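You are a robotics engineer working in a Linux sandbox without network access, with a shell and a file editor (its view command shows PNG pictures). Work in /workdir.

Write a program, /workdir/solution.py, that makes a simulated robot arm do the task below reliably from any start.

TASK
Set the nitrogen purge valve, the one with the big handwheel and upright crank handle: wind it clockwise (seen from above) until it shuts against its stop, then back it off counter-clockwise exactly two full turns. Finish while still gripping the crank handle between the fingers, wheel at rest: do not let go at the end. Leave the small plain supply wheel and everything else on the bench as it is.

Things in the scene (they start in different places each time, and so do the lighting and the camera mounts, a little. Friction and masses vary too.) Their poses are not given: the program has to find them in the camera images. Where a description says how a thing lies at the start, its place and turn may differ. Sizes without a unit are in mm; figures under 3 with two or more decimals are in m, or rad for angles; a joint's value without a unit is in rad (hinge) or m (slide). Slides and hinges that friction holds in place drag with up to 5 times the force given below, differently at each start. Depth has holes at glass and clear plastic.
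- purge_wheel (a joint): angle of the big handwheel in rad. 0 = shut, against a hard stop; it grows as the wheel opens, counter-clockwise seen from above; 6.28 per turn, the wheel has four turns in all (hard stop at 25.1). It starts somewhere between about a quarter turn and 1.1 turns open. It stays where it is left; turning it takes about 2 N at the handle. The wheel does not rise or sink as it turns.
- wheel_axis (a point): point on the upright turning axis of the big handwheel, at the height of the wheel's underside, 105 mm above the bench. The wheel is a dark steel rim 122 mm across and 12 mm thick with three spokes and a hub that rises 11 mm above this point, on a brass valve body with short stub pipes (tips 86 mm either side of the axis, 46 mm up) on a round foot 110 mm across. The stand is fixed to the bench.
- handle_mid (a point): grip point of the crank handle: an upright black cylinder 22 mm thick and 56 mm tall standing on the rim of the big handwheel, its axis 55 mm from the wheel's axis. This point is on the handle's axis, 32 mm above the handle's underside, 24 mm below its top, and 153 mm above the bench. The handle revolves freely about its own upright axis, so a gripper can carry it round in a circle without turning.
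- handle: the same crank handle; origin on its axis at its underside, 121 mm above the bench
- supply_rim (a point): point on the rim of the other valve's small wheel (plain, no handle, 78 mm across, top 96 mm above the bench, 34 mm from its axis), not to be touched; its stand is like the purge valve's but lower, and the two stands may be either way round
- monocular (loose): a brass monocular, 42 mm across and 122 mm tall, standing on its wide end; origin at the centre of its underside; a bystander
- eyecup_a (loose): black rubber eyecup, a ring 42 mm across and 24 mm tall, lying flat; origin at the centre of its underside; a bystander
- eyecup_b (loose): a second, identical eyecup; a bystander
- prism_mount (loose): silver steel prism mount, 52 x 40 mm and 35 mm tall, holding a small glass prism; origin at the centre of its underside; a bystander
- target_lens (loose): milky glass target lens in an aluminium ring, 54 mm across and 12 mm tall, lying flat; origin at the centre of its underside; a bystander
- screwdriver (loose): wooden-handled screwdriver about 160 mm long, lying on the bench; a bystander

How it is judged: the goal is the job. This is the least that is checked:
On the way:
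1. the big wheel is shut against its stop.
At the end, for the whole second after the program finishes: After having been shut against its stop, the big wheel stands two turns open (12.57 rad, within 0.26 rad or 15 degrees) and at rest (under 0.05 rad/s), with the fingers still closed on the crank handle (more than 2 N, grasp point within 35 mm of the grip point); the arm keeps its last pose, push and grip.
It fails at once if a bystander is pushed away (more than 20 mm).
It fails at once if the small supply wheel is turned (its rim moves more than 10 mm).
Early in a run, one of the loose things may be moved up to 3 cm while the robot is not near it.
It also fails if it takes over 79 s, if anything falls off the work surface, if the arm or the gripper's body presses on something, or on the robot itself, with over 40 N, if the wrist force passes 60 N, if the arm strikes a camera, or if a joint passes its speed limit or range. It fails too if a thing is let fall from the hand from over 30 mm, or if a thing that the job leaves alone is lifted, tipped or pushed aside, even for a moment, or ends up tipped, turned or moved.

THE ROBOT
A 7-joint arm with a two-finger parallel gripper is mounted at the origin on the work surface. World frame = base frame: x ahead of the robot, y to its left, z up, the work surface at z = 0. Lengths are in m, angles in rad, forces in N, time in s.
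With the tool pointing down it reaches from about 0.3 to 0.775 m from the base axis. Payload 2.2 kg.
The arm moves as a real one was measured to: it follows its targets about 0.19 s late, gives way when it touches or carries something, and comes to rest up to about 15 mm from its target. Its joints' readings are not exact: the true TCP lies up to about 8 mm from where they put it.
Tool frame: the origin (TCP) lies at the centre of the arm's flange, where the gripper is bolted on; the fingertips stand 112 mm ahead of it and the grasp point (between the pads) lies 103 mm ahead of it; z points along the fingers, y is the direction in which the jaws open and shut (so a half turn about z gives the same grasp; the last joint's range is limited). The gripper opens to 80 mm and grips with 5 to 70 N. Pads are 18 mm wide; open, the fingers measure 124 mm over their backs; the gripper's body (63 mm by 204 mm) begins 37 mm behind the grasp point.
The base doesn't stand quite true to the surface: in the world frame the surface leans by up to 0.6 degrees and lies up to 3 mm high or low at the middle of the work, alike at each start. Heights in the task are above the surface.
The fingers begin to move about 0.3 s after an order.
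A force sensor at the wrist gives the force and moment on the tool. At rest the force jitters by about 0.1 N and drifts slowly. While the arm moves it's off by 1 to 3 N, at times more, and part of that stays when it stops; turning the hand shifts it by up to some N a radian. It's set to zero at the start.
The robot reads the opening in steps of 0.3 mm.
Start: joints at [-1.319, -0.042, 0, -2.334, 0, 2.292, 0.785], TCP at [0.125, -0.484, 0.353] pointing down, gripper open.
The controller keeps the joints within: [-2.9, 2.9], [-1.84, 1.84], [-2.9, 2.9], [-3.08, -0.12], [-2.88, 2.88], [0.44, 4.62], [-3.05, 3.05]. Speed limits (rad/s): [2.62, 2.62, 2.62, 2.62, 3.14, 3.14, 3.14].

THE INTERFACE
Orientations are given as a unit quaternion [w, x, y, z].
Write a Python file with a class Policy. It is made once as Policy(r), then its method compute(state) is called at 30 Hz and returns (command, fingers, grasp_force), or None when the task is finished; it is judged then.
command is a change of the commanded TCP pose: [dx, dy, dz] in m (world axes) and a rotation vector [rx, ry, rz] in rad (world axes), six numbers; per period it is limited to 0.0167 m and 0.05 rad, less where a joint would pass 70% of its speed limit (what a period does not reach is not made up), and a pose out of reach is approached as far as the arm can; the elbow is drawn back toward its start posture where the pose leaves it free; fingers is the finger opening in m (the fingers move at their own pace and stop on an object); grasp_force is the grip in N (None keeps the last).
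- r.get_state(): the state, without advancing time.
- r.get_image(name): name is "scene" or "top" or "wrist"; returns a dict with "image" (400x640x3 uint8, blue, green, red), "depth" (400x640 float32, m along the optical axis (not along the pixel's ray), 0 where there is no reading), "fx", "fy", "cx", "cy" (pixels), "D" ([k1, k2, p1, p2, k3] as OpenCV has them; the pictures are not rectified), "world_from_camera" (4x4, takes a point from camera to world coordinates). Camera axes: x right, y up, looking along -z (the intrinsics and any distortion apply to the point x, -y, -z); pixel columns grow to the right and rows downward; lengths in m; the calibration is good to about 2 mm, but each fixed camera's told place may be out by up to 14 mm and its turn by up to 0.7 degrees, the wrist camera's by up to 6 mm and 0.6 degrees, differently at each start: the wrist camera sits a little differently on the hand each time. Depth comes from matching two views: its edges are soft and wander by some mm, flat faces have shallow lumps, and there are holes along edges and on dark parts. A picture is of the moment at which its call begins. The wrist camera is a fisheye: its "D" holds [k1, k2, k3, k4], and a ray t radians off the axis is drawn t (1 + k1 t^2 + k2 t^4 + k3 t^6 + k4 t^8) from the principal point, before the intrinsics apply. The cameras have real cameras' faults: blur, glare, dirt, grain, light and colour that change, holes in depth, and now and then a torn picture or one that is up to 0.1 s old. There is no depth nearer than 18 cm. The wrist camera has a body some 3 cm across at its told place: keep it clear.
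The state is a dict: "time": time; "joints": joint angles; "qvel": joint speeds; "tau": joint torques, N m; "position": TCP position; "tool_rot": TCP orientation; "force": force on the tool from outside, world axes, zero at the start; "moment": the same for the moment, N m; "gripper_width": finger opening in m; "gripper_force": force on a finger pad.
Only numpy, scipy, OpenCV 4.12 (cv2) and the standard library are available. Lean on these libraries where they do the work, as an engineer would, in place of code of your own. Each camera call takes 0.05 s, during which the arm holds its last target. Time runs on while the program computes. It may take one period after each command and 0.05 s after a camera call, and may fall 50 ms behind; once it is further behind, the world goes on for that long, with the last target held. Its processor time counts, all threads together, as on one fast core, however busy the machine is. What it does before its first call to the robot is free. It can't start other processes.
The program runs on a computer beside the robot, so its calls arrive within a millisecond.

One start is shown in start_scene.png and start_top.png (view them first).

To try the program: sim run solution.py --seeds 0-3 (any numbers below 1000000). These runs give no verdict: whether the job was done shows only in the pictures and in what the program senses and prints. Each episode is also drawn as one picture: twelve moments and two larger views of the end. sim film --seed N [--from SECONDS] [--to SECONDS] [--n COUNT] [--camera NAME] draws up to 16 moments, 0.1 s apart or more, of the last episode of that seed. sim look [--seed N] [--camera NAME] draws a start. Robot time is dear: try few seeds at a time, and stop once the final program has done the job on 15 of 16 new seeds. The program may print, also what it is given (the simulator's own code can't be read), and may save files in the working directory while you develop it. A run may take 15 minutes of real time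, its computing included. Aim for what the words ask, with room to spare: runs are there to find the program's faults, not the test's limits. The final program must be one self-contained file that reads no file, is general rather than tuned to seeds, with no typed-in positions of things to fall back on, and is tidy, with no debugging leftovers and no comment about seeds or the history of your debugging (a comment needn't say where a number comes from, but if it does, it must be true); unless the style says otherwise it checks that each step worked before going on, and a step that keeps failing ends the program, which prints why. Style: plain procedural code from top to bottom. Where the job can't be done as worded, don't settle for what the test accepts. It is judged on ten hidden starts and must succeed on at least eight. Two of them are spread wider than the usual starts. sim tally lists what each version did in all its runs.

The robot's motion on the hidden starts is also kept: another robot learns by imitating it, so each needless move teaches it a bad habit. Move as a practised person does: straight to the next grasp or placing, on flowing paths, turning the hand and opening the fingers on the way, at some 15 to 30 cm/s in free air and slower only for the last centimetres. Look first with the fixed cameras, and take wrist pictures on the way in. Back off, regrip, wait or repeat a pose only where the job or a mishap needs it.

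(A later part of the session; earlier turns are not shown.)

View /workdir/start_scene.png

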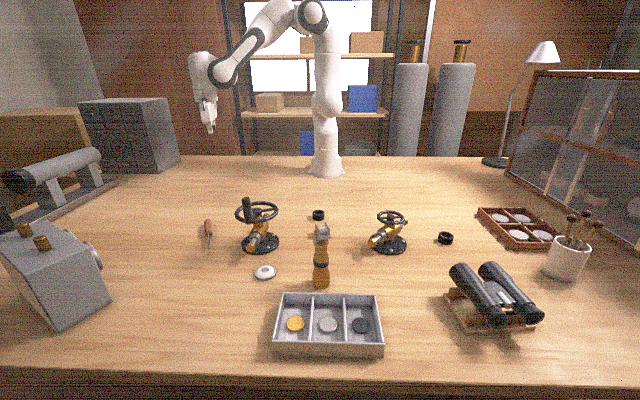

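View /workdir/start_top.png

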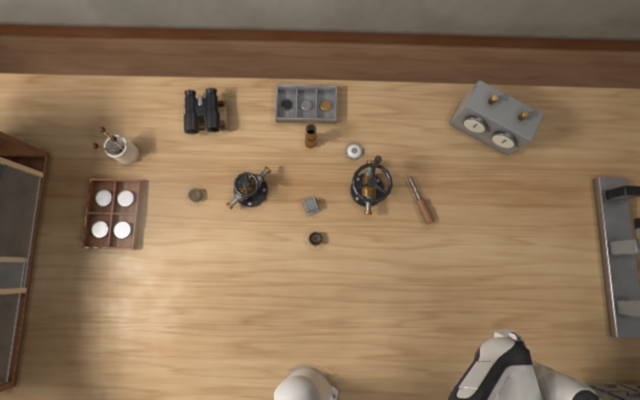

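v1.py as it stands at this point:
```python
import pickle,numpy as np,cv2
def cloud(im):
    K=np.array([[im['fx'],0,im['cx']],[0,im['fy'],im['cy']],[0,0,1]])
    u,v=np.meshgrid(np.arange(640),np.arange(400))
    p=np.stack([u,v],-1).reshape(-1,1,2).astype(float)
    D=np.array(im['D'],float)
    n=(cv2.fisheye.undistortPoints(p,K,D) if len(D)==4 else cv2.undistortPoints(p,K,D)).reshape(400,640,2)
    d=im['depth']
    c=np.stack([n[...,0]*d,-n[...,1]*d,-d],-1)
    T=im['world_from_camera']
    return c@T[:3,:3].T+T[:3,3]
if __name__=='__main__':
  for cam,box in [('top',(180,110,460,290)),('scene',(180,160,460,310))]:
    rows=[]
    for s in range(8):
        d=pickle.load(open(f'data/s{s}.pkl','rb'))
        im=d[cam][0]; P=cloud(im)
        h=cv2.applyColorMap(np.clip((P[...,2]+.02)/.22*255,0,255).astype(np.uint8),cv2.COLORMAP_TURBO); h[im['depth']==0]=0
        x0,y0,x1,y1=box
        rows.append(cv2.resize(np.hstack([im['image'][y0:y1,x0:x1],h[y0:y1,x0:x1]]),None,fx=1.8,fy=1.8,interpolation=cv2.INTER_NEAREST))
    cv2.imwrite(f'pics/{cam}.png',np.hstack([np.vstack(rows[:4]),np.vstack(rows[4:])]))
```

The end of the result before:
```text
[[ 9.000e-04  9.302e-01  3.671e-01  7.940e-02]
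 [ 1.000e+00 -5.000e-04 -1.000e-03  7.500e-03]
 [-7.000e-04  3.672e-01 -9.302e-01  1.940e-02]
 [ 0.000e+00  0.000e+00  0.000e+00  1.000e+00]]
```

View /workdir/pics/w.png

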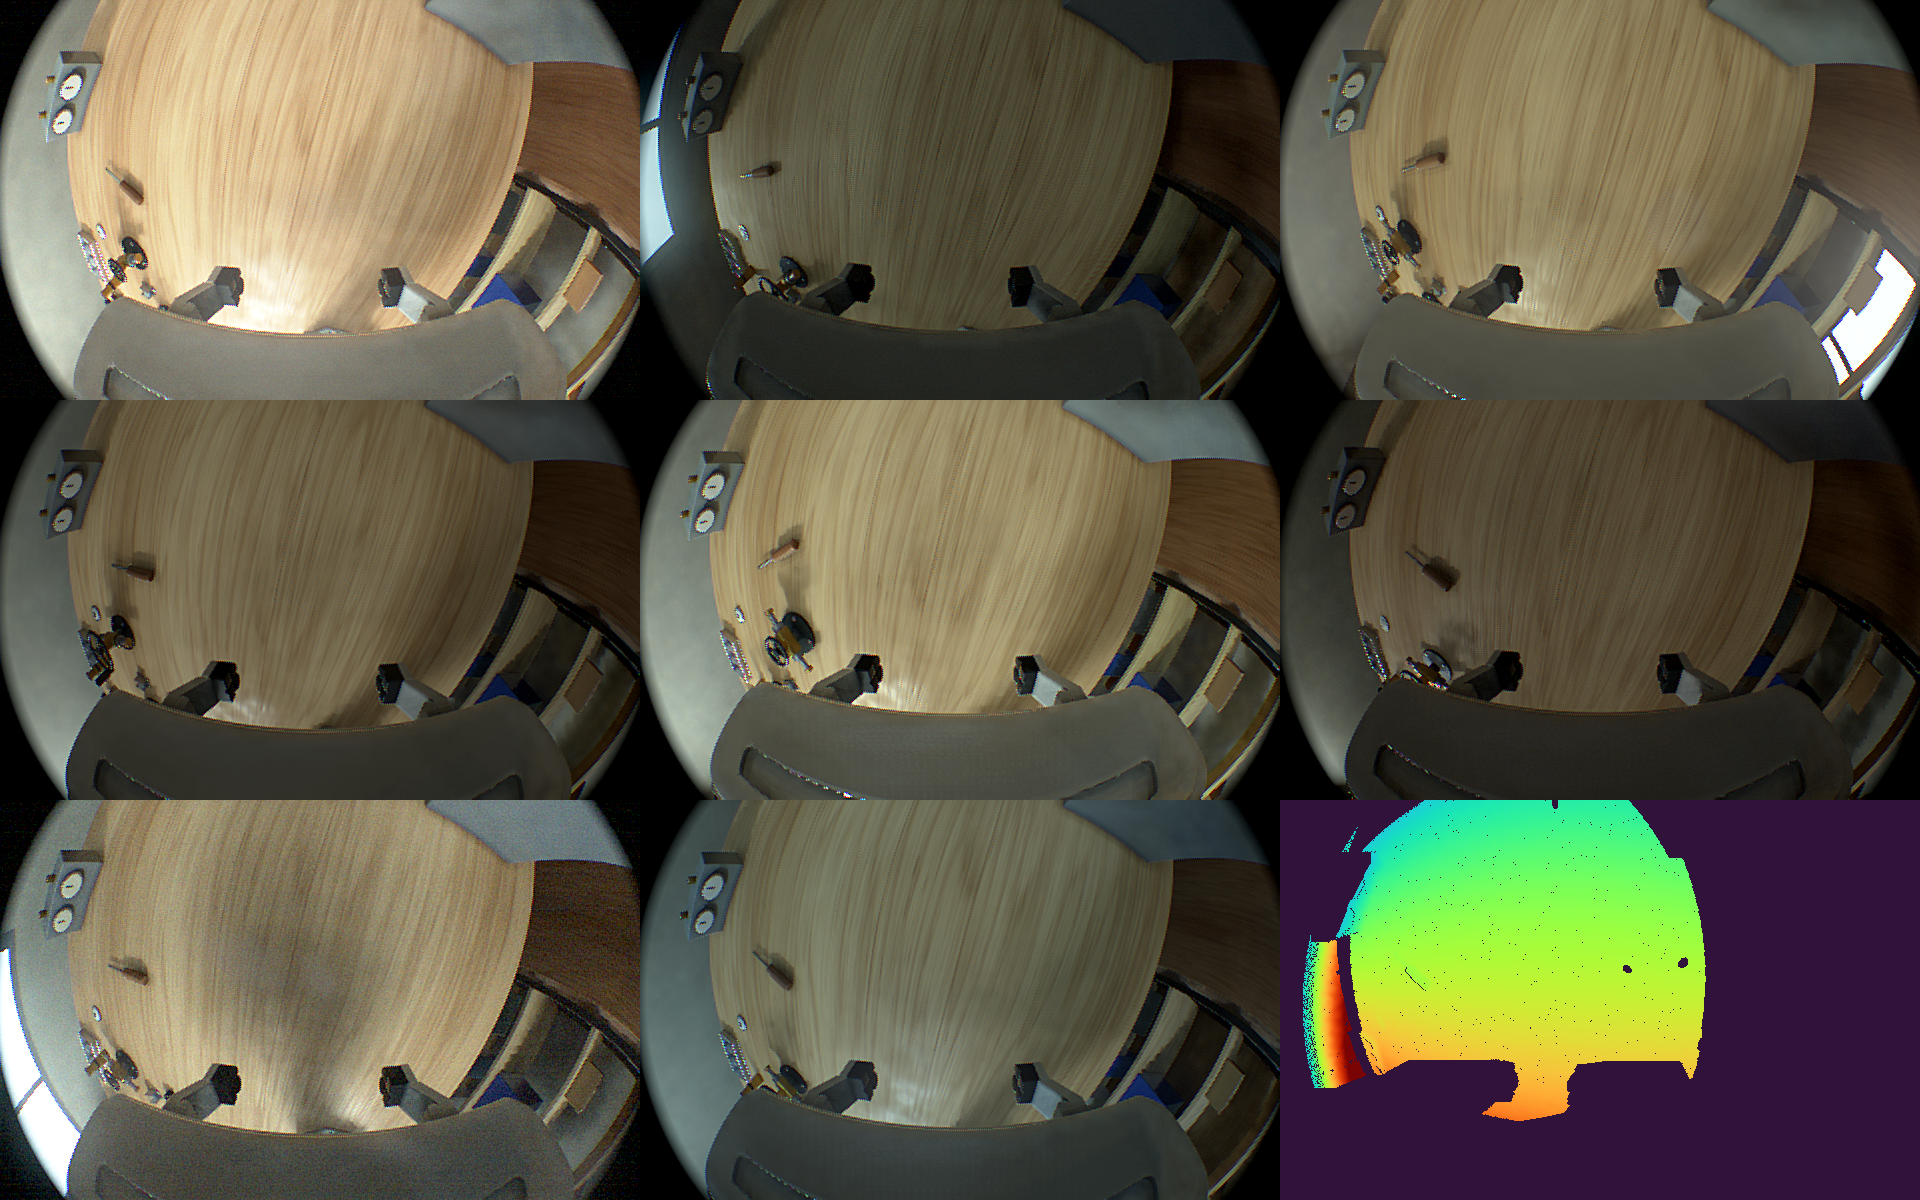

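```bash
cd /workdir; cat > per.py <<'E'
import numpy as np, cv2
from scipy import ndimage, optimize
CRANK=0.055
_rays={}
def rays(im):
    key=(im['fx'],im['cx'])
    if key not in _rays:
        K=np.array([[im['fx'],0,im['cx']],[0,im['fy'],im['cy']],[0,0,1]])
        h,w=im['depth'].shape
        p=np.stack(np.meshgrid(np.arange(w),np.arange(h)),-1).reshape(-1,1,2).astype(np.float32)
        D=np.array(im['D'],float)
        n=(cv2.fisheye.undistortPoints(p,K,D) if len(D)==4 else cv2.undistortPoints(p,K,D)).reshape(h,w,2)
        _rays[key]=np.dstack([n[...,0],-n[...,1],-np.ones((h,w),np.float32)])
    return _rays[key]
def cloud(im):
    ok=im['depth']>0
    T=im['world_from_camera']
    return (rays(im)[ok]*im['depth'][ok,None])@T[:3,:3].T+T[:3,3]
def level(P):
    B=P[np.abs(P[:,2])<0.04][::23]
    A=np.c_[B[:,:2],np.ones(len(B))]
    keep=np.ones(len(B),bool)
    for tol in (.015,.008,.005,.005):
        c=np.linalg.lstsq(A[keep],B[keep,2],rcond=None)[0]
        keep=np.abs(A@c-B[:,2])<tol
    return c
CELL=.004; LO=np.array([.15,-.6]); N=(190,300)
def raster(Q):
    ij=((Q[:,:2]-LO)/CELL).astype(int)
    g=np.zeros(N,np.float32); g[ij[:,0],ij[:,1]]=1
    return g
def ringmap(P):
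    g=cv2.dilate(raster(P[(P[:,2]>.094)&(P[:,2]<.13)]),np.ones((2,2),np.uint8))
    r=np.hypot(*np.mgrid[-25:26,-25:26])*CELL
    rim=(np.abs(r-CRANK)<.007); out=(r>.072)&(r<.095); ins=(r>.022)&(r<.04)
    k=rim/rim.sum()-1.5*out/out.sum()-.4*ins/ins.sum()
    return cv2.filter2D(g,-1,k.astype(np.float32),borderType=cv2.BORDER_CONSTANT)
def work(im):
    P=cloud(im); P=P[np.all((P[:,:2]>LO)&(P[:,:2]<LO+CELL*np.array(N)-1e-4),1)]
    c=level(P); P[:,2]-=P[:,:2]@c[:2]+c[2]
    return P,c
if __name__=='__main__':
    import pickle,time
    rows=[]
    for s in range(8):
        d=pickle.load(open(f'data/s{s}.pkl','rb'))
        for cam in ['top','scene']:
            t=time.time()
            P,c=work(d[cam][0]); m=ringmap(P)
            ij=np.unravel_index(m.argmax(),m.shape); C=LO+CELL*np.array(ij)
            m2=m.copy(); cv2.circle(m2,(int(ij[1]),int(ij[0])),15,0,-1)
            H=P[(P[:,2]>.138)&(P[:,2]<.19)&(np.abs(np.hypot(*(P[:,:2]-C).T)-CRANK)<.03)]
            h=np.median(H[:,:2],0)-C if len(H) else np.zeros(2)
            print(s,cam,C.round(3),m.max().round(2),m2.max().round(2),len(H),np.hypot(*h).round(3),np.degrees(np.arctan2(h[1],h[0])).round(),c.round(3),round(time.time()-t,3))
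E
python3 per.py
```

```text
0 top [0.506 0.112] 0.44 0.37 8 0.049 -6.0 [-0.003  0.011  0.001] 0.058
0 scene [0.478 0.108] 0.42 0.36 79 0.069 -7.0 [-0.008  0.017  0.015] 0.041
1 top [ 0.502 -0.08 ] 0.42 0.31 6 0.056 150.0 [-0.003  0.018 -0.001] 0.025
1 scene [ 0.506 -0.104] 0.58 0.31 49 0.048 123.0 [ 0.002  0.015 -0.006] 0.02
2 top [0.598 0.112] 0.38 0.34 32 0.059 -108.0 [0.004 0.011 0.004] 0.024
2 scene [0.566 0.112] 0.68 0.3 73 0.052 -87.0 [-0.     0.019 -0.007] 0.023
3 top [ 0.622 -0.208] 0.38 0.34 8 0.059 134.0 [-0.004  0.     0.003] 0.022
3 scene [ 0.61  -0.196] 0.65 0.32 55 0.051 125.0 [ 0.002  0.004 -0.008] 0.02
4 top [ 0.846 -0.524] 0.35 0.31 879 0.03 -117.0 [-0.004  0.01  -0.011] 0.024
4 scene [0.606 0.072] 0.68 0.32 56 0.038 -148.0 [-0.006  0.009  0.013] 0.024
5 top [ 0.49  -0.116] 0.44 0.33 11 0.055 36.0 [-0.002  0.009 -0.002] 0.026
5 scene [ 0.49  -0.124] 0.56 0.24 58 0.068 30.0 [-0.005  0.004  0.009] 0.02
6 top [0.662 0.244] 0.49 0.32 28 0.054 105.0 [ 0.002 -0.     0.004] 0.025
6 scene [0.662 0.248] 0.65 0.31 108 0.047 88.0 [0.005 0.01  0.   ] 0.023
7 top [ 0.862 -0.528] 0.35 0.34 959 0.027 -126.0 [ 0.008  0.008 -0.007] 0.021
7 scene [ 0.514 -0.052] 0.5 0.34 45 0.042 -156.0 [-0.007  0.012  0.01 ] 0.022
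```

```bash
cd /workdir; python3 - <<'E'
import re
s=open('per.py').read()
a=s.index('def ringmap'); b=s.index('def work')
s=s[:a]+'''def ringmap(P):
    g=raster(P[(P[:,2]>.088)&(P[:,2]<.135)])
    gap=cv2.distanceTransform((g==0).astype(np.uint8),cv2.DIST_L2,3)*CELL
    near=np.exp(-(gap/.008)**2)
    r=np.hypot(*np.mgrid[-25:26,-25:26])*CELL
    rim=(np.abs(r-CRANK)<.003); out=(r>.078)&(r<.095)
    k=rim/rim.sum()-2*out/out.sum()
    return cv2.filter2D(near,-1,k.astype(np.float32),borderType=cv2.BORDER_CONSTANT)
'''+s[b:]
s=s.replace("        for cam in","        ms=[]\n        for cam in").replace("m=ringmap(P)\n","m=ringmap(P); ms.append(ndimage.maximum_filter(m,9))\n")
s+='''        m=sum(ms)/2; ij=np.unravel_index(m.argmax(),m.shape);m2=m.copy(); cv2.circle(m2,(int(ij[1]),int(ij[0])),22,0,-1); print('   both',LO+CELL*np.array(ij),m.max(),m2.max(),LO+CELL*np.array(np.unravel_index(m2.argmax(),m.shape)))
'''
open('per.py','w').write(s)
E
python3 per.py
```

```text
0 top [0.502 0.108] 0.81 0.41 8 0.052 -1.0 [-0.003  0.011  0.001] 0.048
0 scene [0.478 0.108] 0.63 0.44 79 0.069 -7.0 [-0.008  0.017  0.015] 0.043
   both [0.486 0.092] 0.723006 0.42563725 [ 0.838 -0.544]
1 top [ 0.498 -0.084] 0.88 0.35 6 0.055 144.0 [-0.003  0.018 -0.001] 0.027
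1 scene [ 0.506 -0.104] 0.76 0.32 49 0.048 123.0 [ 0.002  0.015 -0.006] 0.021
   both [ 0.49 -0.1 ] 0.8221337 0.3366338 [ 0.846 -0.52 ]
2 top [0.594 0.108] 0.74 0.36 32 0.054 -106.0 [0.004 0.011 0.004] 0.027
2 scene [0.562 0.112] 0.7 0.35 73 0.053 -83.0 [-0.     0.019 -0.007] 0.023
   both [0.578 0.096] 0.72030663 0.3540749 [ 0.846 -0.536]
3 top [ 0.622 -0.208] 0.79 0.41 8 0.059 134.0 [-0.004  0.     0.003] 0.027
3 scene [ 0.606 -0.2  ] 0.76 0.36 56 0.053 119.0 [ 0.002  0.004 -0.008] 0.023
   both [ 0.606 -0.216] 0.7780013 0.38479936 [ 0.842 -0.54 ]
4 top [0.618 0.072] 0.83 0.46 18 0.061 -159.0 [-0.004  0.01  -0.011] 0.027
4 scene [0.602 0.072] 0.7 0.37 56 0.035 -145.0 [-0.006  0.009  0.013] 0.022
   both [0.602 0.056] 0.7645468 0.41399664 [ 0.842 -0.544]
5 top [ 0.494 -0.116] 0.87 0.43 11 0.052 39.0 [-0.002  0.009 -0.002] 0.027
5 scene [ 0.49  -0.124] 0.69 0.25 58 0.068 30.0 [-0.005  0.004  0.009] 0.025
   both [ 0.478 -0.132] 0.779477 0.33804515 [ 0.842 -0.544]
6 top [0.662 0.244] 0.86 0.34 28 0.054 105.0 [ 0.002 -0.     0.004] 0.026
6 scene [0.658 0.248] 0.7 0.32 109 0.047 83.0 [0.005 0.01  0.   ] 0.02
   both [0.646 0.232] 0.7808852 0.32937813 [ 0.846 -0.54 ]
7 top [ 0.522 -0.064] 0.7 0.39 1 0.065 -165.0 [ 0.008  0.008 -0.007] 0.022
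7 scene [ 0.506 -0.056] 0.67 0.37 45 0.033 -156.0 [-0.007  0.012  0.01 ] 0.021
   both [ 0.506 -0.072] 0.6850221 0.38307604 [ 0.842 -0.536]
```

```bash
cd /workdir; (sed '/^if __name__/,$d' per.py; cat <<'E'
import pickle,time
from scipy.spatial.transform import Rotation as R
class Policy:
    def __init__(s,r):
        s.r=r; s.g=s.run(); s.log=[]; s.ims=[]
    def compute(s,st):
        s.st=st
        try: c=next(s.g)
        except StopIteration:
            pickle.dump((s.log,s.ims),open(f'/workdir/data/a_{s.tag}.pkl','wb')); return None
        s.log.append((st,s.cmd.copy()))
        return np.r_[c,0,0,0],0.08,20
    def go(s,p,T,pics=()):
        a=s.cmd.copy(); n=int(T*30)
        for i in range(1,n+1):
            u=i/n; q=a+(p-a)*u**3*(10-15*u+6*u*u); d=q-s.cmd; s.cmd=q
            if i in pics: s.pic()
            yield d
    def pic(s):
        st=s.r.get_state(); s.ims.append((st,s.r.get_image('wrist')))
    def run(s):
        s.cmd=s.st['position'].copy()
        P,c=work(s.r.get_image('scene')); m=ringmap(P)
        C=LO+CELL*np.array(np.unravel_index(m.argmax(),m.shape))
        H=P[(P[:,2]>.138)&(P[:,2]<.19)&(np.abs(np.hypot(*(P[:,:2]-C).T)-CRANK)<.03)]
        h=np.median(H[:,:2],0); s.tag=int(C[0]*1000); print(C,h,s.tag)
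        yield from s.go(np.r_[h,.40],3.5,(70,80,90,100))
        yield from s.go(s.cmd.copy(),1,(15,29))
        yield from s.go(np.r_[h,.35],1,())
        yield from s.go(s.cmd.copy(),.6,(17,))
        yield from s.go(np.r_[h,.31],1,())
        yield from s.go(s.cmd.copy(),1,(29,))
E
) > t1.py; sim run t1.py --seeds 0-3; ls data pics
```

```text
seed 0: ran (9.85 s)
  peaks (forces smoothed over 0.04 s; joint_speed as a share of its limit): {'wrist_N': 1.58, 'joint_speed': 0.27}
  printed:
    [0.474 0.104] [0.54592723 0.10026293] 474
seed 1: ran (9.85 s)
  peaks (forces smoothed over 0.04 s; joint_speed as a share of its limit): {'wrist_N': 1.14, 'joint_speed': 0.19}
  printed:
    [ 0.498 -0.104] [ 0.47831315 -0.06384804] 498
seed 2: ran (9.85 s)
  peaks (forces smoothed over 0.04 s; joint_speed as a share of its limit): {'wrist_N': 1.53, 'joint_speed': 0.26}
  printed:
    [0.562 0.112] [0.57039752 0.05958529] 562
seed 3: ran (9.85 s)
  peaks (forces smoothed over 0.04 s; joint_speed as a share of its limit): {'wrist_N': 1.16, 'joint_speed': 0.2}
  printed:
    [ 0.606 -0.196] [ 0.58184687 -0.15563755] 606
seed 0 drawn, picture: /workdir/pics/film_12_0.png
seed 1 drawn, picture: /workdir/pics/film_12_1.png
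seed 2 drawn, picture: /workdir/pics/film_12_2.png
seed 3 drawn, picture: /workdir/pics/film_12_3.png
4 run
data:
a_474.pkl
a_498.pkl
a_562.pkl
a_606.pkl
s0.pkl
s1.pkl
s2.pkl
s3.pkl
s4.pkl
s5.pkl
s6.pkl
s7.pkl

pics:
film_12_0.png
film_12_1.png
film_12_2.png
film_12_3.png
scene.png
top.png
w.png
```

```bash
cd /workdir; cat > v3.py <<'E'
import pickle,numpy as np,cv2
from v1 import cloud
from scipy.spatial.transform import Rotation as R
rows=[]
for t in (474,498,562,606):
    log,ims=pickle.load(open(f'data/a_{t}.pkl','rb'))
    a=[];b=[]
    for k in (1,2,5,6,7):
        st,im=ims[k]; P=cloud(im)
        h=cv2.applyColorMap(np.clip((P[...,2]+.02)/.22*255,0,255).astype(np.uint8),cv2.COLORMAP_TURBO); h[im['depth']==0]=0
        a.append(im['image'][160:340,190:430]); b.append(h[160:340,190:430])
    rows.append(np.hstack(a[:1]+b[:1]+a[2:3]+b[2:3]+a[3:]))
    if t in(474,606):
      for st,c in log[::9]: print(round(st['time'],2),c.round(3),((st['position']-c)*1000).round(1),np.degrees((R.from_quat(st['tool_rot'],scalar_first=True)*R.from_quat(log[0][0]['tool_rot'],scalar_first=True).inv()).as_rotvec()).round(1),st['force'].round(1),st['joints'][6].round(2))
cv2.imwrite('pics/w.png',cv2.resize(np.vstack(rows),None,fx=1.4,fy=1.4))
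E
python3 v3.py
```

View /workdir/pics/w.png

```text
0.0 [ 0.124 -0.483  0.352] [-0. -0. -0.] [0. 0. 0.] [0. 0. 0.] 0.79
0.35 [ 0.128 -0.479  0.353] [-3.1 -4.3 -0.4] [0. 0. 0.] [0.1 0.2 0.1] 0.79
0.65 [ 0.143 -0.458  0.355] [-14.4 -22.3  -5. ] [0.4 0.1 0.3] [-0.6  0.   0.2] 0.79
0.95 [ 0.176 -0.412  0.358] [-24.3 -44.6  -9.4] [0.7 0.4 0.6] [-0.8 -1.1 -0.4] 0.84
1.25 [ 0.225 -0.344  0.364] [-32.3 -62.3  -9.9] [0.5 0.6 0.8] [-0.7 -0.3 -0.1] 0.95
1.55 [ 0.287 -0.259  0.371] [-37.2 -72.3 -10.4] [0.1 0.3 0.9] [-0.5  0.3  0.1] 1.11
1.85 [ 0.354 -0.166  0.378] [-40.8 -72.5  -9.1] [-0.2  0.2  1. ] [ 0.4 -0.2 -0.5] 1.32
2.15 [ 0.419 -0.075  0.386] [-47.2 -64.4  -9.7] [-1.2 -0.1  1. ] [-0.7  0.7 -0.8] 1.57
2.5 [0.474 0.001 0.392] [-41.2 -40.1  -3.7] [-1.2 -1.2  0.7] [-0.1  1.2 -0.1] 1.84
2.85 [0.515 0.057 0.397] [-32.6 -30.2  -3.1] [-0.6 -1.2  0.4] [0.9 0.6 0.6] 2.06
3.2 [0.538 0.089 0.399] [-20.7 -16.4  -3.1] [-0.1 -1.   0.4] [-0.1  0.1  0.1] 2.21
3.5 [0.546 0.1   0.4  ] [-11.9  -7.4  -3.4] [ 0.3 -0.7  0.3] [ 0.2  0.4 -0.2] 2.27
3.85 [0.546 0.1   0.4  ] [-5.4 -2.2 -3.7] [ 0.5 -0.5  0.3] [-0.1  0.1 -0. ] 2.29
4.15 [0.546 0.1   0.4  ] [-4.8 -2.4 -3.6] [ 0.4 -0.5  0.2] [-0.4  0.2  0.1] 2.29
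4.5 [0.546 0.1   0.4  ] [-4.6 -2.2 -3.9] [ 0.3 -0.5  0.2] [-0.1  0.1  0. ] 2.29
4.85 [0.546 0.1   0.4  ] [-4.4 -2.3 -4.1] [ 0.2 -0.5  0.2] [-0.2 -0.1 -0.1] 2.29
5.15 [0.546 0.1   0.39 ] [-4.3 -2.3  6. ] [ 0.1 -0.5  0.2] [-0.5  0.   0. ] 2.29
5.45 [0.546 0.1   0.363] [-3.3 -2.2 21.1] [0.2 0.7 0.2] [-0.3  0.1  0.7] 2.29
5.75 [0.546 0.1   0.35 ] [-1.8 -2.5  7.7] [0.4 1.3 0.2] [ 0.1 -0.2 -0.1] 2.29
6.05 [0.546 0.1   0.35 ] [-1.1 -2.3 -1.1] [0.4 1.4 0.2] [-0.1  0.   0.3] 2.29
6.35 [0.546 0.1   0.35 ] [-1.  -2.  -1.4] [0.3 1.4 0.2] [-0.   0.2  0.3] 2.29
6.7 [0.546 0.1   0.347] [-1.  -2.   1.8] [0.1 1.3 0.2] [0.  0.2 0.1] 2.29
7.0 [0.546 0.1   0.328] [-1.5 -2.1 16.7] [0.1 1.1 0.2] [-0.1  0.3  0.6] 2.29
7.3 [0.546 0.1   0.311] [-2.  -2.2 11.8] [0.2 1.2 0.2] [-0.1  0.  -0.2] 2.29
7.6 [0.546 0.1   0.31 ] [-1.2 -2.2 -0.3] [0.3 1.4 0.2] [ 0.   0.2 -0.2] 2.29
7.9 [0.546 0.1   0.31 ] [-1.1 -2.  -0.7] [0.1 1.3 0.2] [-0.   0.3  0.1] 2.29
8.2 [0.546 0.1   0.31 ] [-1.1 -2.  -0.8] [0.  1.3 0.2] [0.1 0.2 0.1] 2.29
0.0 [ 0.124 -0.483  0.352] [-0. -0. -0.] [0. 0. 0.] [0. 0. 0.] 0.79
0.35 [ 0.128 -0.481  0.353] [-3.4 -2.4 -0.4] [-0.  0.  0.] [-0.1 -0.   0. ] 0.79
0.65 [ 0.145 -0.469  0.355] [-16.  -12.7  -3.1] [0.1 0.  0.3] [-0.5 -0.1 -0. ] 0.79
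0.95 [ 0.18  -0.443  0.358] [-27.4 -26.6  -8.5] [0.4 0.2 0.5] [-0.4 -0.3 -0.4] 0.84
1.25 [ 0.234 -0.405  0.364] [-37.8 -36.7  -9.9] [0.  0.4 0.7] [-0.6 -0.5  0.3] 0.94
1.55 [ 0.301 -0.357  0.371] [-45.  -41.8 -10.4] [-0.5  0.3  0.9] [ 0.  -1.3 -0.4] 1.08
1.85 [ 0.373 -0.305  0.378] [-50.5 -39.7 -12. ] [-0.8  0.1  0.9] [-0.4 -1.1 -0.1] 1.25
2.15 [ 0.444 -0.254  0.386] [-54.7 -31.8  -7.2] [-1.4 -0.2  0.9] [-0.7  0.2  0.4] 1.43
2.5 [ 0.504 -0.211  0.392] [-41.8 -17.9  -3.9] [-0.6 -1.1  0.6] [ 0.4  0.  -0.1] 1.62
2.85 [ 0.548 -0.18   0.397] [-32.3 -13.6  -3.8] [-0.2 -1.   0.4] [1.3 0.3 0.2] 1.75
3.2 [ 0.573 -0.162  0.399] [-19.9  -5.2  -3.4] [ 0.1 -0.9  0.4] [ 0.2  0.1 -0.2] 1.84
3.5 [ 0.581 -0.156  0.4  ] [-11.4  -1.3  -3.3] [ 0.3 -0.8  0.4] [-0.2 -0.1 -0.2] 1.87
3.85 [ 0.582 -0.156  0.4  ] [-5.5  0.7 -3.2] [ 0.3 -0.7  0.4] [-0.3 -0.1 -0.2] 1.87
4.15 [ 0.582 -0.156  0.4  ] [-5.   0.2 -3.3] [-0.  -0.6  0.3] [-0.1 -0.  -0.2] 1.87
4.5 [ 0.582 -0.156  0.4  ] [-4.6  0.2 -3.7] [-0.3 -0.6  0.3] [-0.4  0.  -0.1] 1.87
4.85 [ 0.582 -0.156  0.4  ] [-4.4  0.1 -3.9] [-0.6 -0.5  0.2] [-0.4  0.2 -0.2] 1.87
5.15 [ 0.582 -0.156  0.39 ] [-4.3 -0.   6.1] [-0.8 -0.4  0.2] [-0.1  0.1 -0.1] 1.87
5.45 [ 0.582 -0.156  0.363] [-3.3 -0.3 20.9] [-0.5  0.7  0.2] [ 0.1 -0.   0.5] 1.87
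5.75 [ 0.582 -0.156  0.35 ] [-1.8 -0.9  7.2] [-0.2  1.2  0.2] [ 0.1  0.2 -0.2] 1.87
6.05 [ 0.582 -0.156  0.35 ] [-1.2 -1.1 -1.4] [-0.3  1.3  0.2] [-0.1 -0.1  0. ] 1.87
6.35 [ 0.582 -0.156  0.35 ] [-1.1 -0.9 -1.6] [-0.5  1.3  0.2] [-0.1  0.2 -0.2] 1.87
6.7 [ 0.582 -0.156  0.347] [-1.  -0.8  1.7] [-0.5  1.3  0.1] [-0.2  0.1  0.1] 1.87
7.0 [ 0.582 -0.156  0.328] [-1.5 -0.6 16.6] [-0.6  1.2  0.1] [ 0.2 -0.1  0.3] 1.87
7.3 [ 0.582 -0.156  0.311] [-2.  -0.4 11.5] [-0.5  1.2  0.1] [-0.1 -0.1 -0.5] 1.87
7.6 [ 0.582 -0.156  0.31 ] [-1.4 -0.7 -0.5] [-0.5  1.3  0.1] [-0.1 -0.2 -0.3] 1.87
7.9 [ 0.582 -0.156  0.31 ] [-1.2 -0.6 -0.8] [-0.5  1.3 -0. ] [-0.2 -0.  -0. ] 1.87
8.2 [ 0.582 -0.156  0.31 ] [-1.2 -0.5 -0.8] [-0.5  1.3 -0.1] [-0.  -0.1 -0.2] 1.87
```

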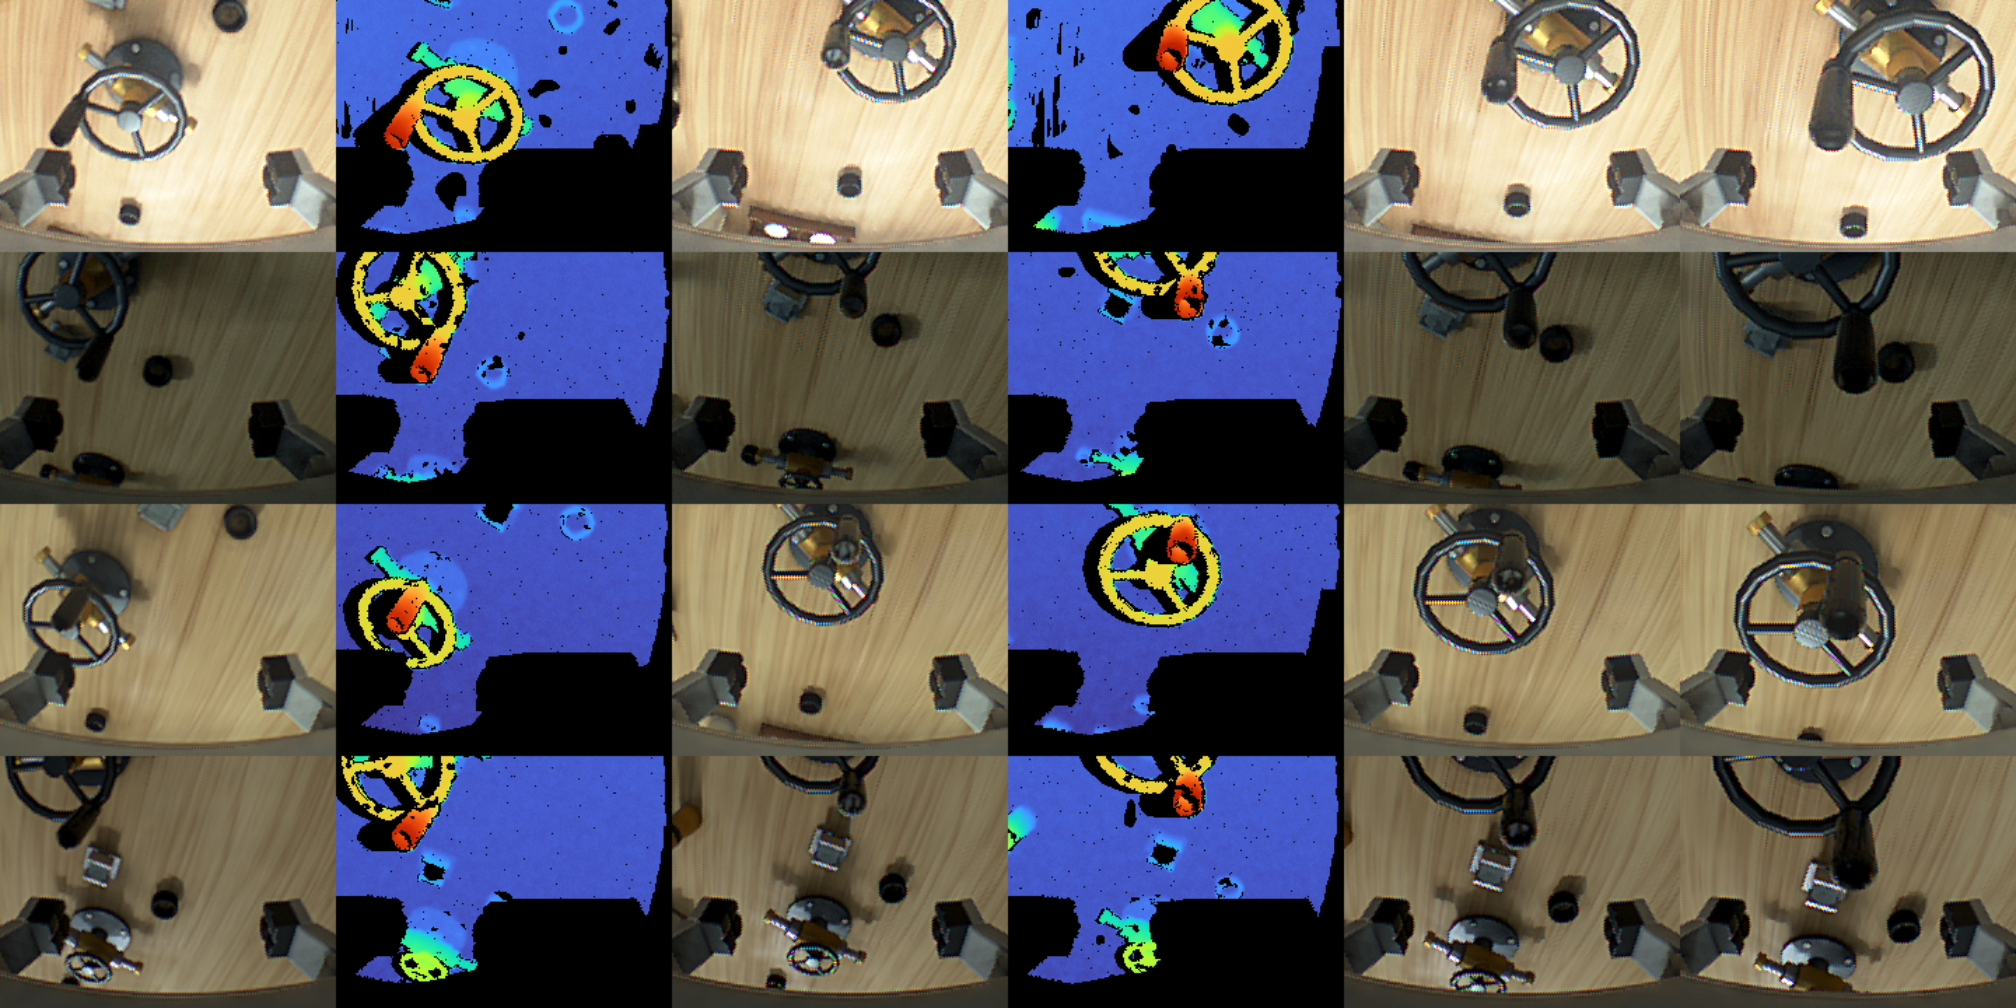

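```bash
cd /workdir; cat > v4.py <<'E'
import pickle,numpy as np,cv2,time
from per import *
from scipy.spatial.transform import Rotation as R
np.set_printoptions(suppress=True,linewidth=200)
for t in (474,498,562,606):
    log,ims=pickle.load(open(f'data/a_{t}.pkl','rb'))
    for st,im in ims[:7]:
        P=cloud(im); P=P[(np.hypot(*(P[:,:2]-log[-1][1][:2]).T)<.25)]
        c=level(P); z0=log[-1][1][:2]@c[:2]+c[2]; P[:,2]-=P[:,:2]@c[:2]+c[2]
        m=ringmap(P);C=LO+CELL*np.array(np.unravel_index(m.argmax(),m.shape))
        Q=P[(P[:,2]>.1)&(P[:,2]<.122)&(np.abs(np.hypot(*(P[:,:2]-C).T)-CRANK)<.012)]
        f=optimize.least_squares(lambda c:np.hypot(*(Q[:,:2]-c[:2]).T)-c[2],np.r_[C,.055],loss='soft_l1',f_scale=.003).x
        H=P[(P[:,2]>.13)&(P[:,2]<.19)&(np.abs(np.hypot(*(P[:,:2]-C).T)-CRANK)<.03)]
        if len(H)<20: print('none'); continue
        top=np.percentile(H[:,2],95)
        S=H[H[:,2]<top-.008]; U=H[H[:,2]>top-.004]
        e=im['world_from_camera'][:2,3]; h0=np.median(S[:,:2],0); h0=h0+.008*(h0-e)/np.linalg.norm(h0-e)
        g=optimize.least_squares(lambda c:np.hypot(*(S[:,:2]-c[:2]).T)-.011,h0,loss='soft_l1',f_scale=.002).x
        print(t,round(st['time'],2),(f*1e3).round(1),m.max().round(2),'z0',round(z0*1e3,1),'rimz',(np.median(Q[:,2])*1e3).round(1),'top',round(top*1e3,1),len(S),(g*1e3).round(1),(U[:,:2].mean(0)*1e3).round(1),'r',(np.linalg.norm(g-f[:2])*1e3).round(1),c.round(3))
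rows=[]
for s in range(8):
    im=pickle.load(open(f'data/s{s}.pkl','rb'))['wrist'][0]
    a=im['image'].astype(float); a=np.clip(a/np.percentile(a[250:320,200:420],90)*220,0,255).astype(np.uint8)
    a[im['depth']==0,0]+=30
    rows.append(cv2.resize(a[250:320,200:420],None,fx=4.5,fy=4.5,interpolation=cv2.INTER_NEAREST))
cv2.imwrite('pics/w.png',np.hstack([np.vstack(rows[:4]),np.vstack(rows[4:])]))
E
python3 v4.py
```

View /workdir/pics/w.png

```text
none
474 2.73 [493.4  99.8  53.4] 0.94 z0 6.4 rimz 113.3 top 174.1 314 [547.6  99.8] [546.7  94. ] r 54.1 [ 0.011 -0.007  0.001]
474 3.12 [495.3 101.   53.2] 0.95 z0 6.8 rimz 113.4 top 174.3 324 [548.  100.1] [547.7  95.6] r 52.8 [ 0.014 -0.008 -0.   ]
474 3.5 [494.8 101.3  53.4] 0.94 z0 6.9 rimz 113.5 top 174.4 299 [548.1 100.3] [549.3  94.7] r 53.3 [ 0.016 -0.007 -0.001]
474 4.22 [496.3 101.5  53.2] 0.91 z0 6.9 rimz 113.4 top 174.6 289 [548.2  99.6] [550.5  96. ] r 51.9 [ 0.016 -0.008 -0.001]
474 4.73 [496.2 101.4  53.3] 0.92 z0 7.0 rimz 113.4 top 174.5 294 [548.3  99.9] [551.1  95.9] r 52.1 [ 0.017 -0.007 -0.002]
474 6.38 [494.6 102.2  53.3] 0.87 z0 6.9 rimz 113.4 top 162.2 236 [548.4 101.1] [548.  111.2] r 53.8 [ 0.017 -0.007 -0.002]
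498 2.35 [ 509.5 -104.3   53.5] 0.94 z0 0.4 rimz 114.1 top 153.3 81 [470.2 -66.3] [470.1 -76.5] r 54.7 [-0.004 -0.007  0.002]
498 2.73 [ 510.6 -104.2   53.5] 0.92 z0 1.8 rimz 114.0 top 174.9 285 [469.1 -66. ] [468.9 -72.9] r 56.3 [-0.001 -0.007  0.002]
498 3.12 [ 511.8 -104.    53.3] 0.91 z0 2.6 rimz 114.0 top 174.2 288 [469.2 -67.1] [469.8 -70.4] r 56.3 [ 0.002 -0.008  0.001]
498 3.5 [ 512.3 -103.6   53.2] 0.93 z0 2.9 rimz 114.0 top 175.7 175 [469.6 -66.8] [472.8 -71.5] r 56.4 [ 0.003 -0.008  0.001]
498 4.22 [ 512.5 -103.4   53.5] 0.97 z0 3.0 rimz 114.1 top 175.3 140 [469.7 -67.4] [472.5 -72.3] r 55.9 [ 0.003 -0.009  0.001]
498 4.73 [ 512.9 -103.8   53.3] 0.93 z0 3.0 rimz 114.1 top 175.1 254 [469.4 -67.2] [473.5 -71.6] r 56.9 [ 0.004 -0.009  0.001]
498 6.38 [ 512.9 -102.5   53.3] 0.93 z0 2.7 rimz 114.2 top 165.6 225 [470.4 -65.6] [469.  -55.2] r 56.3 [ 0.004 -0.008  0.   ]
562 2.35 [578.7  95.8  52.6] 0.41 z0 -2.9 rimz 113.9 top 148.5 43 [570.3  49.5] [568.8  39.4] r 47.0 [-0.006 -0.012  0.001]
562 2.73 [579.7  98.9  54. ] 0.9 z0 -0.7 rimz 114.0 top 175.4 299 [568.6  49.5] [567.2  43.8] r 50.6 [-0.002 -0.013  0.001]
562 3.12 [580.8  99.7  53.9] 0.95 z0 0.7 rimz 114.2 top 175.9 306 [568.4  49.5] [569.1  44.7] r 51.6 [ 0.002 -0.013  0.001]
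562 3.5 [581.4 100.3  53.9] 0.95 z0 1.3 rimz 114.1 top 175.9 278 [568.1  49.5] [569.3  45.2] r 52.5 [ 0.003 -0.014  0.001]
562 4.22 [581.6 100.3  53.7] 0.95 z0 1.4 rimz 114.3 top 176.1 253 [568.   49.5] [569.3  44.6] r 52.7 [ 0.003 -0.014  0.   ]
562 4.73 [581.5 100.4  53.8] 0.98 z0 1.5 rimz 114.2 top 176.0 259 [568.1  49.6] [570.   45.1] r 52.6 [ 0.003 -0.014  0.001]
562 6.38 [581.3 101.3  53.8] 0.96 z0 1.7 rimz 114.1 top 162.9 233 [568.9  50.9] [567.   61.4] r 51.9 [ 0.003 -0.014  0.001]
606 2.35 [ 613.1 -204.1   53.8] 0.91 z0 1.7 rimz 113.9 top 174.6 178 [ 575.2 -165.6] [ 573.5 -169.5] r 54.0 [-0.001 -0.007  0.001]
606 2.73 [ 614.5 -204.3   53.5] 0.86 z0 2.6 rimz 114.0 top 175.5 291 [ 574.8 -165.6] [ 573.  -172.1] r 55.4 [ 0.001 -0.009  0.   ]
606 3.12 [ 615.3 -203.8   53.6] 0.94 z0 3.1 rimz 114.1 top 175.8 267 [ 574.3 -165.9] [ 575.  -171.9] r 55.8 [ 0.003 -0.01  -0.   ]
606 3.5 [ 616.  -204.    53.2] 0.97 z0 3.4 rimz 114.1 top 175.5 245 [ 574.8 -166.1] [ 577.4 -171. ] r 56.0 [ 0.004 -0.01  -0.   ]
606 4.22 [ 615.9 -204.    53.4] 0.98 z0 3.5 rimz 114.2 top 175.5 215 [ 574.5 -166.1] [ 577.3 -170.4] r 56.1 [ 0.005 -0.01  -0.001]
606 4.73 [ 616.3 -203.9   53.4] 0.91 z0 3.6 rimz 114.1 top 174.8 249 [ 574.8 -166.1] [ 577.2 -169.7] r 56.1 [ 0.004 -0.011 -0.001]
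606 6.38 [ 616.2 -203.1   53.2] 0.95 z0 3.7 rimz 114.2 top 155.3 109 [ 576.  -164.2] [ 575.5 -163.8] r 56.0 [ 0.005 -0.011 -0.001]
```

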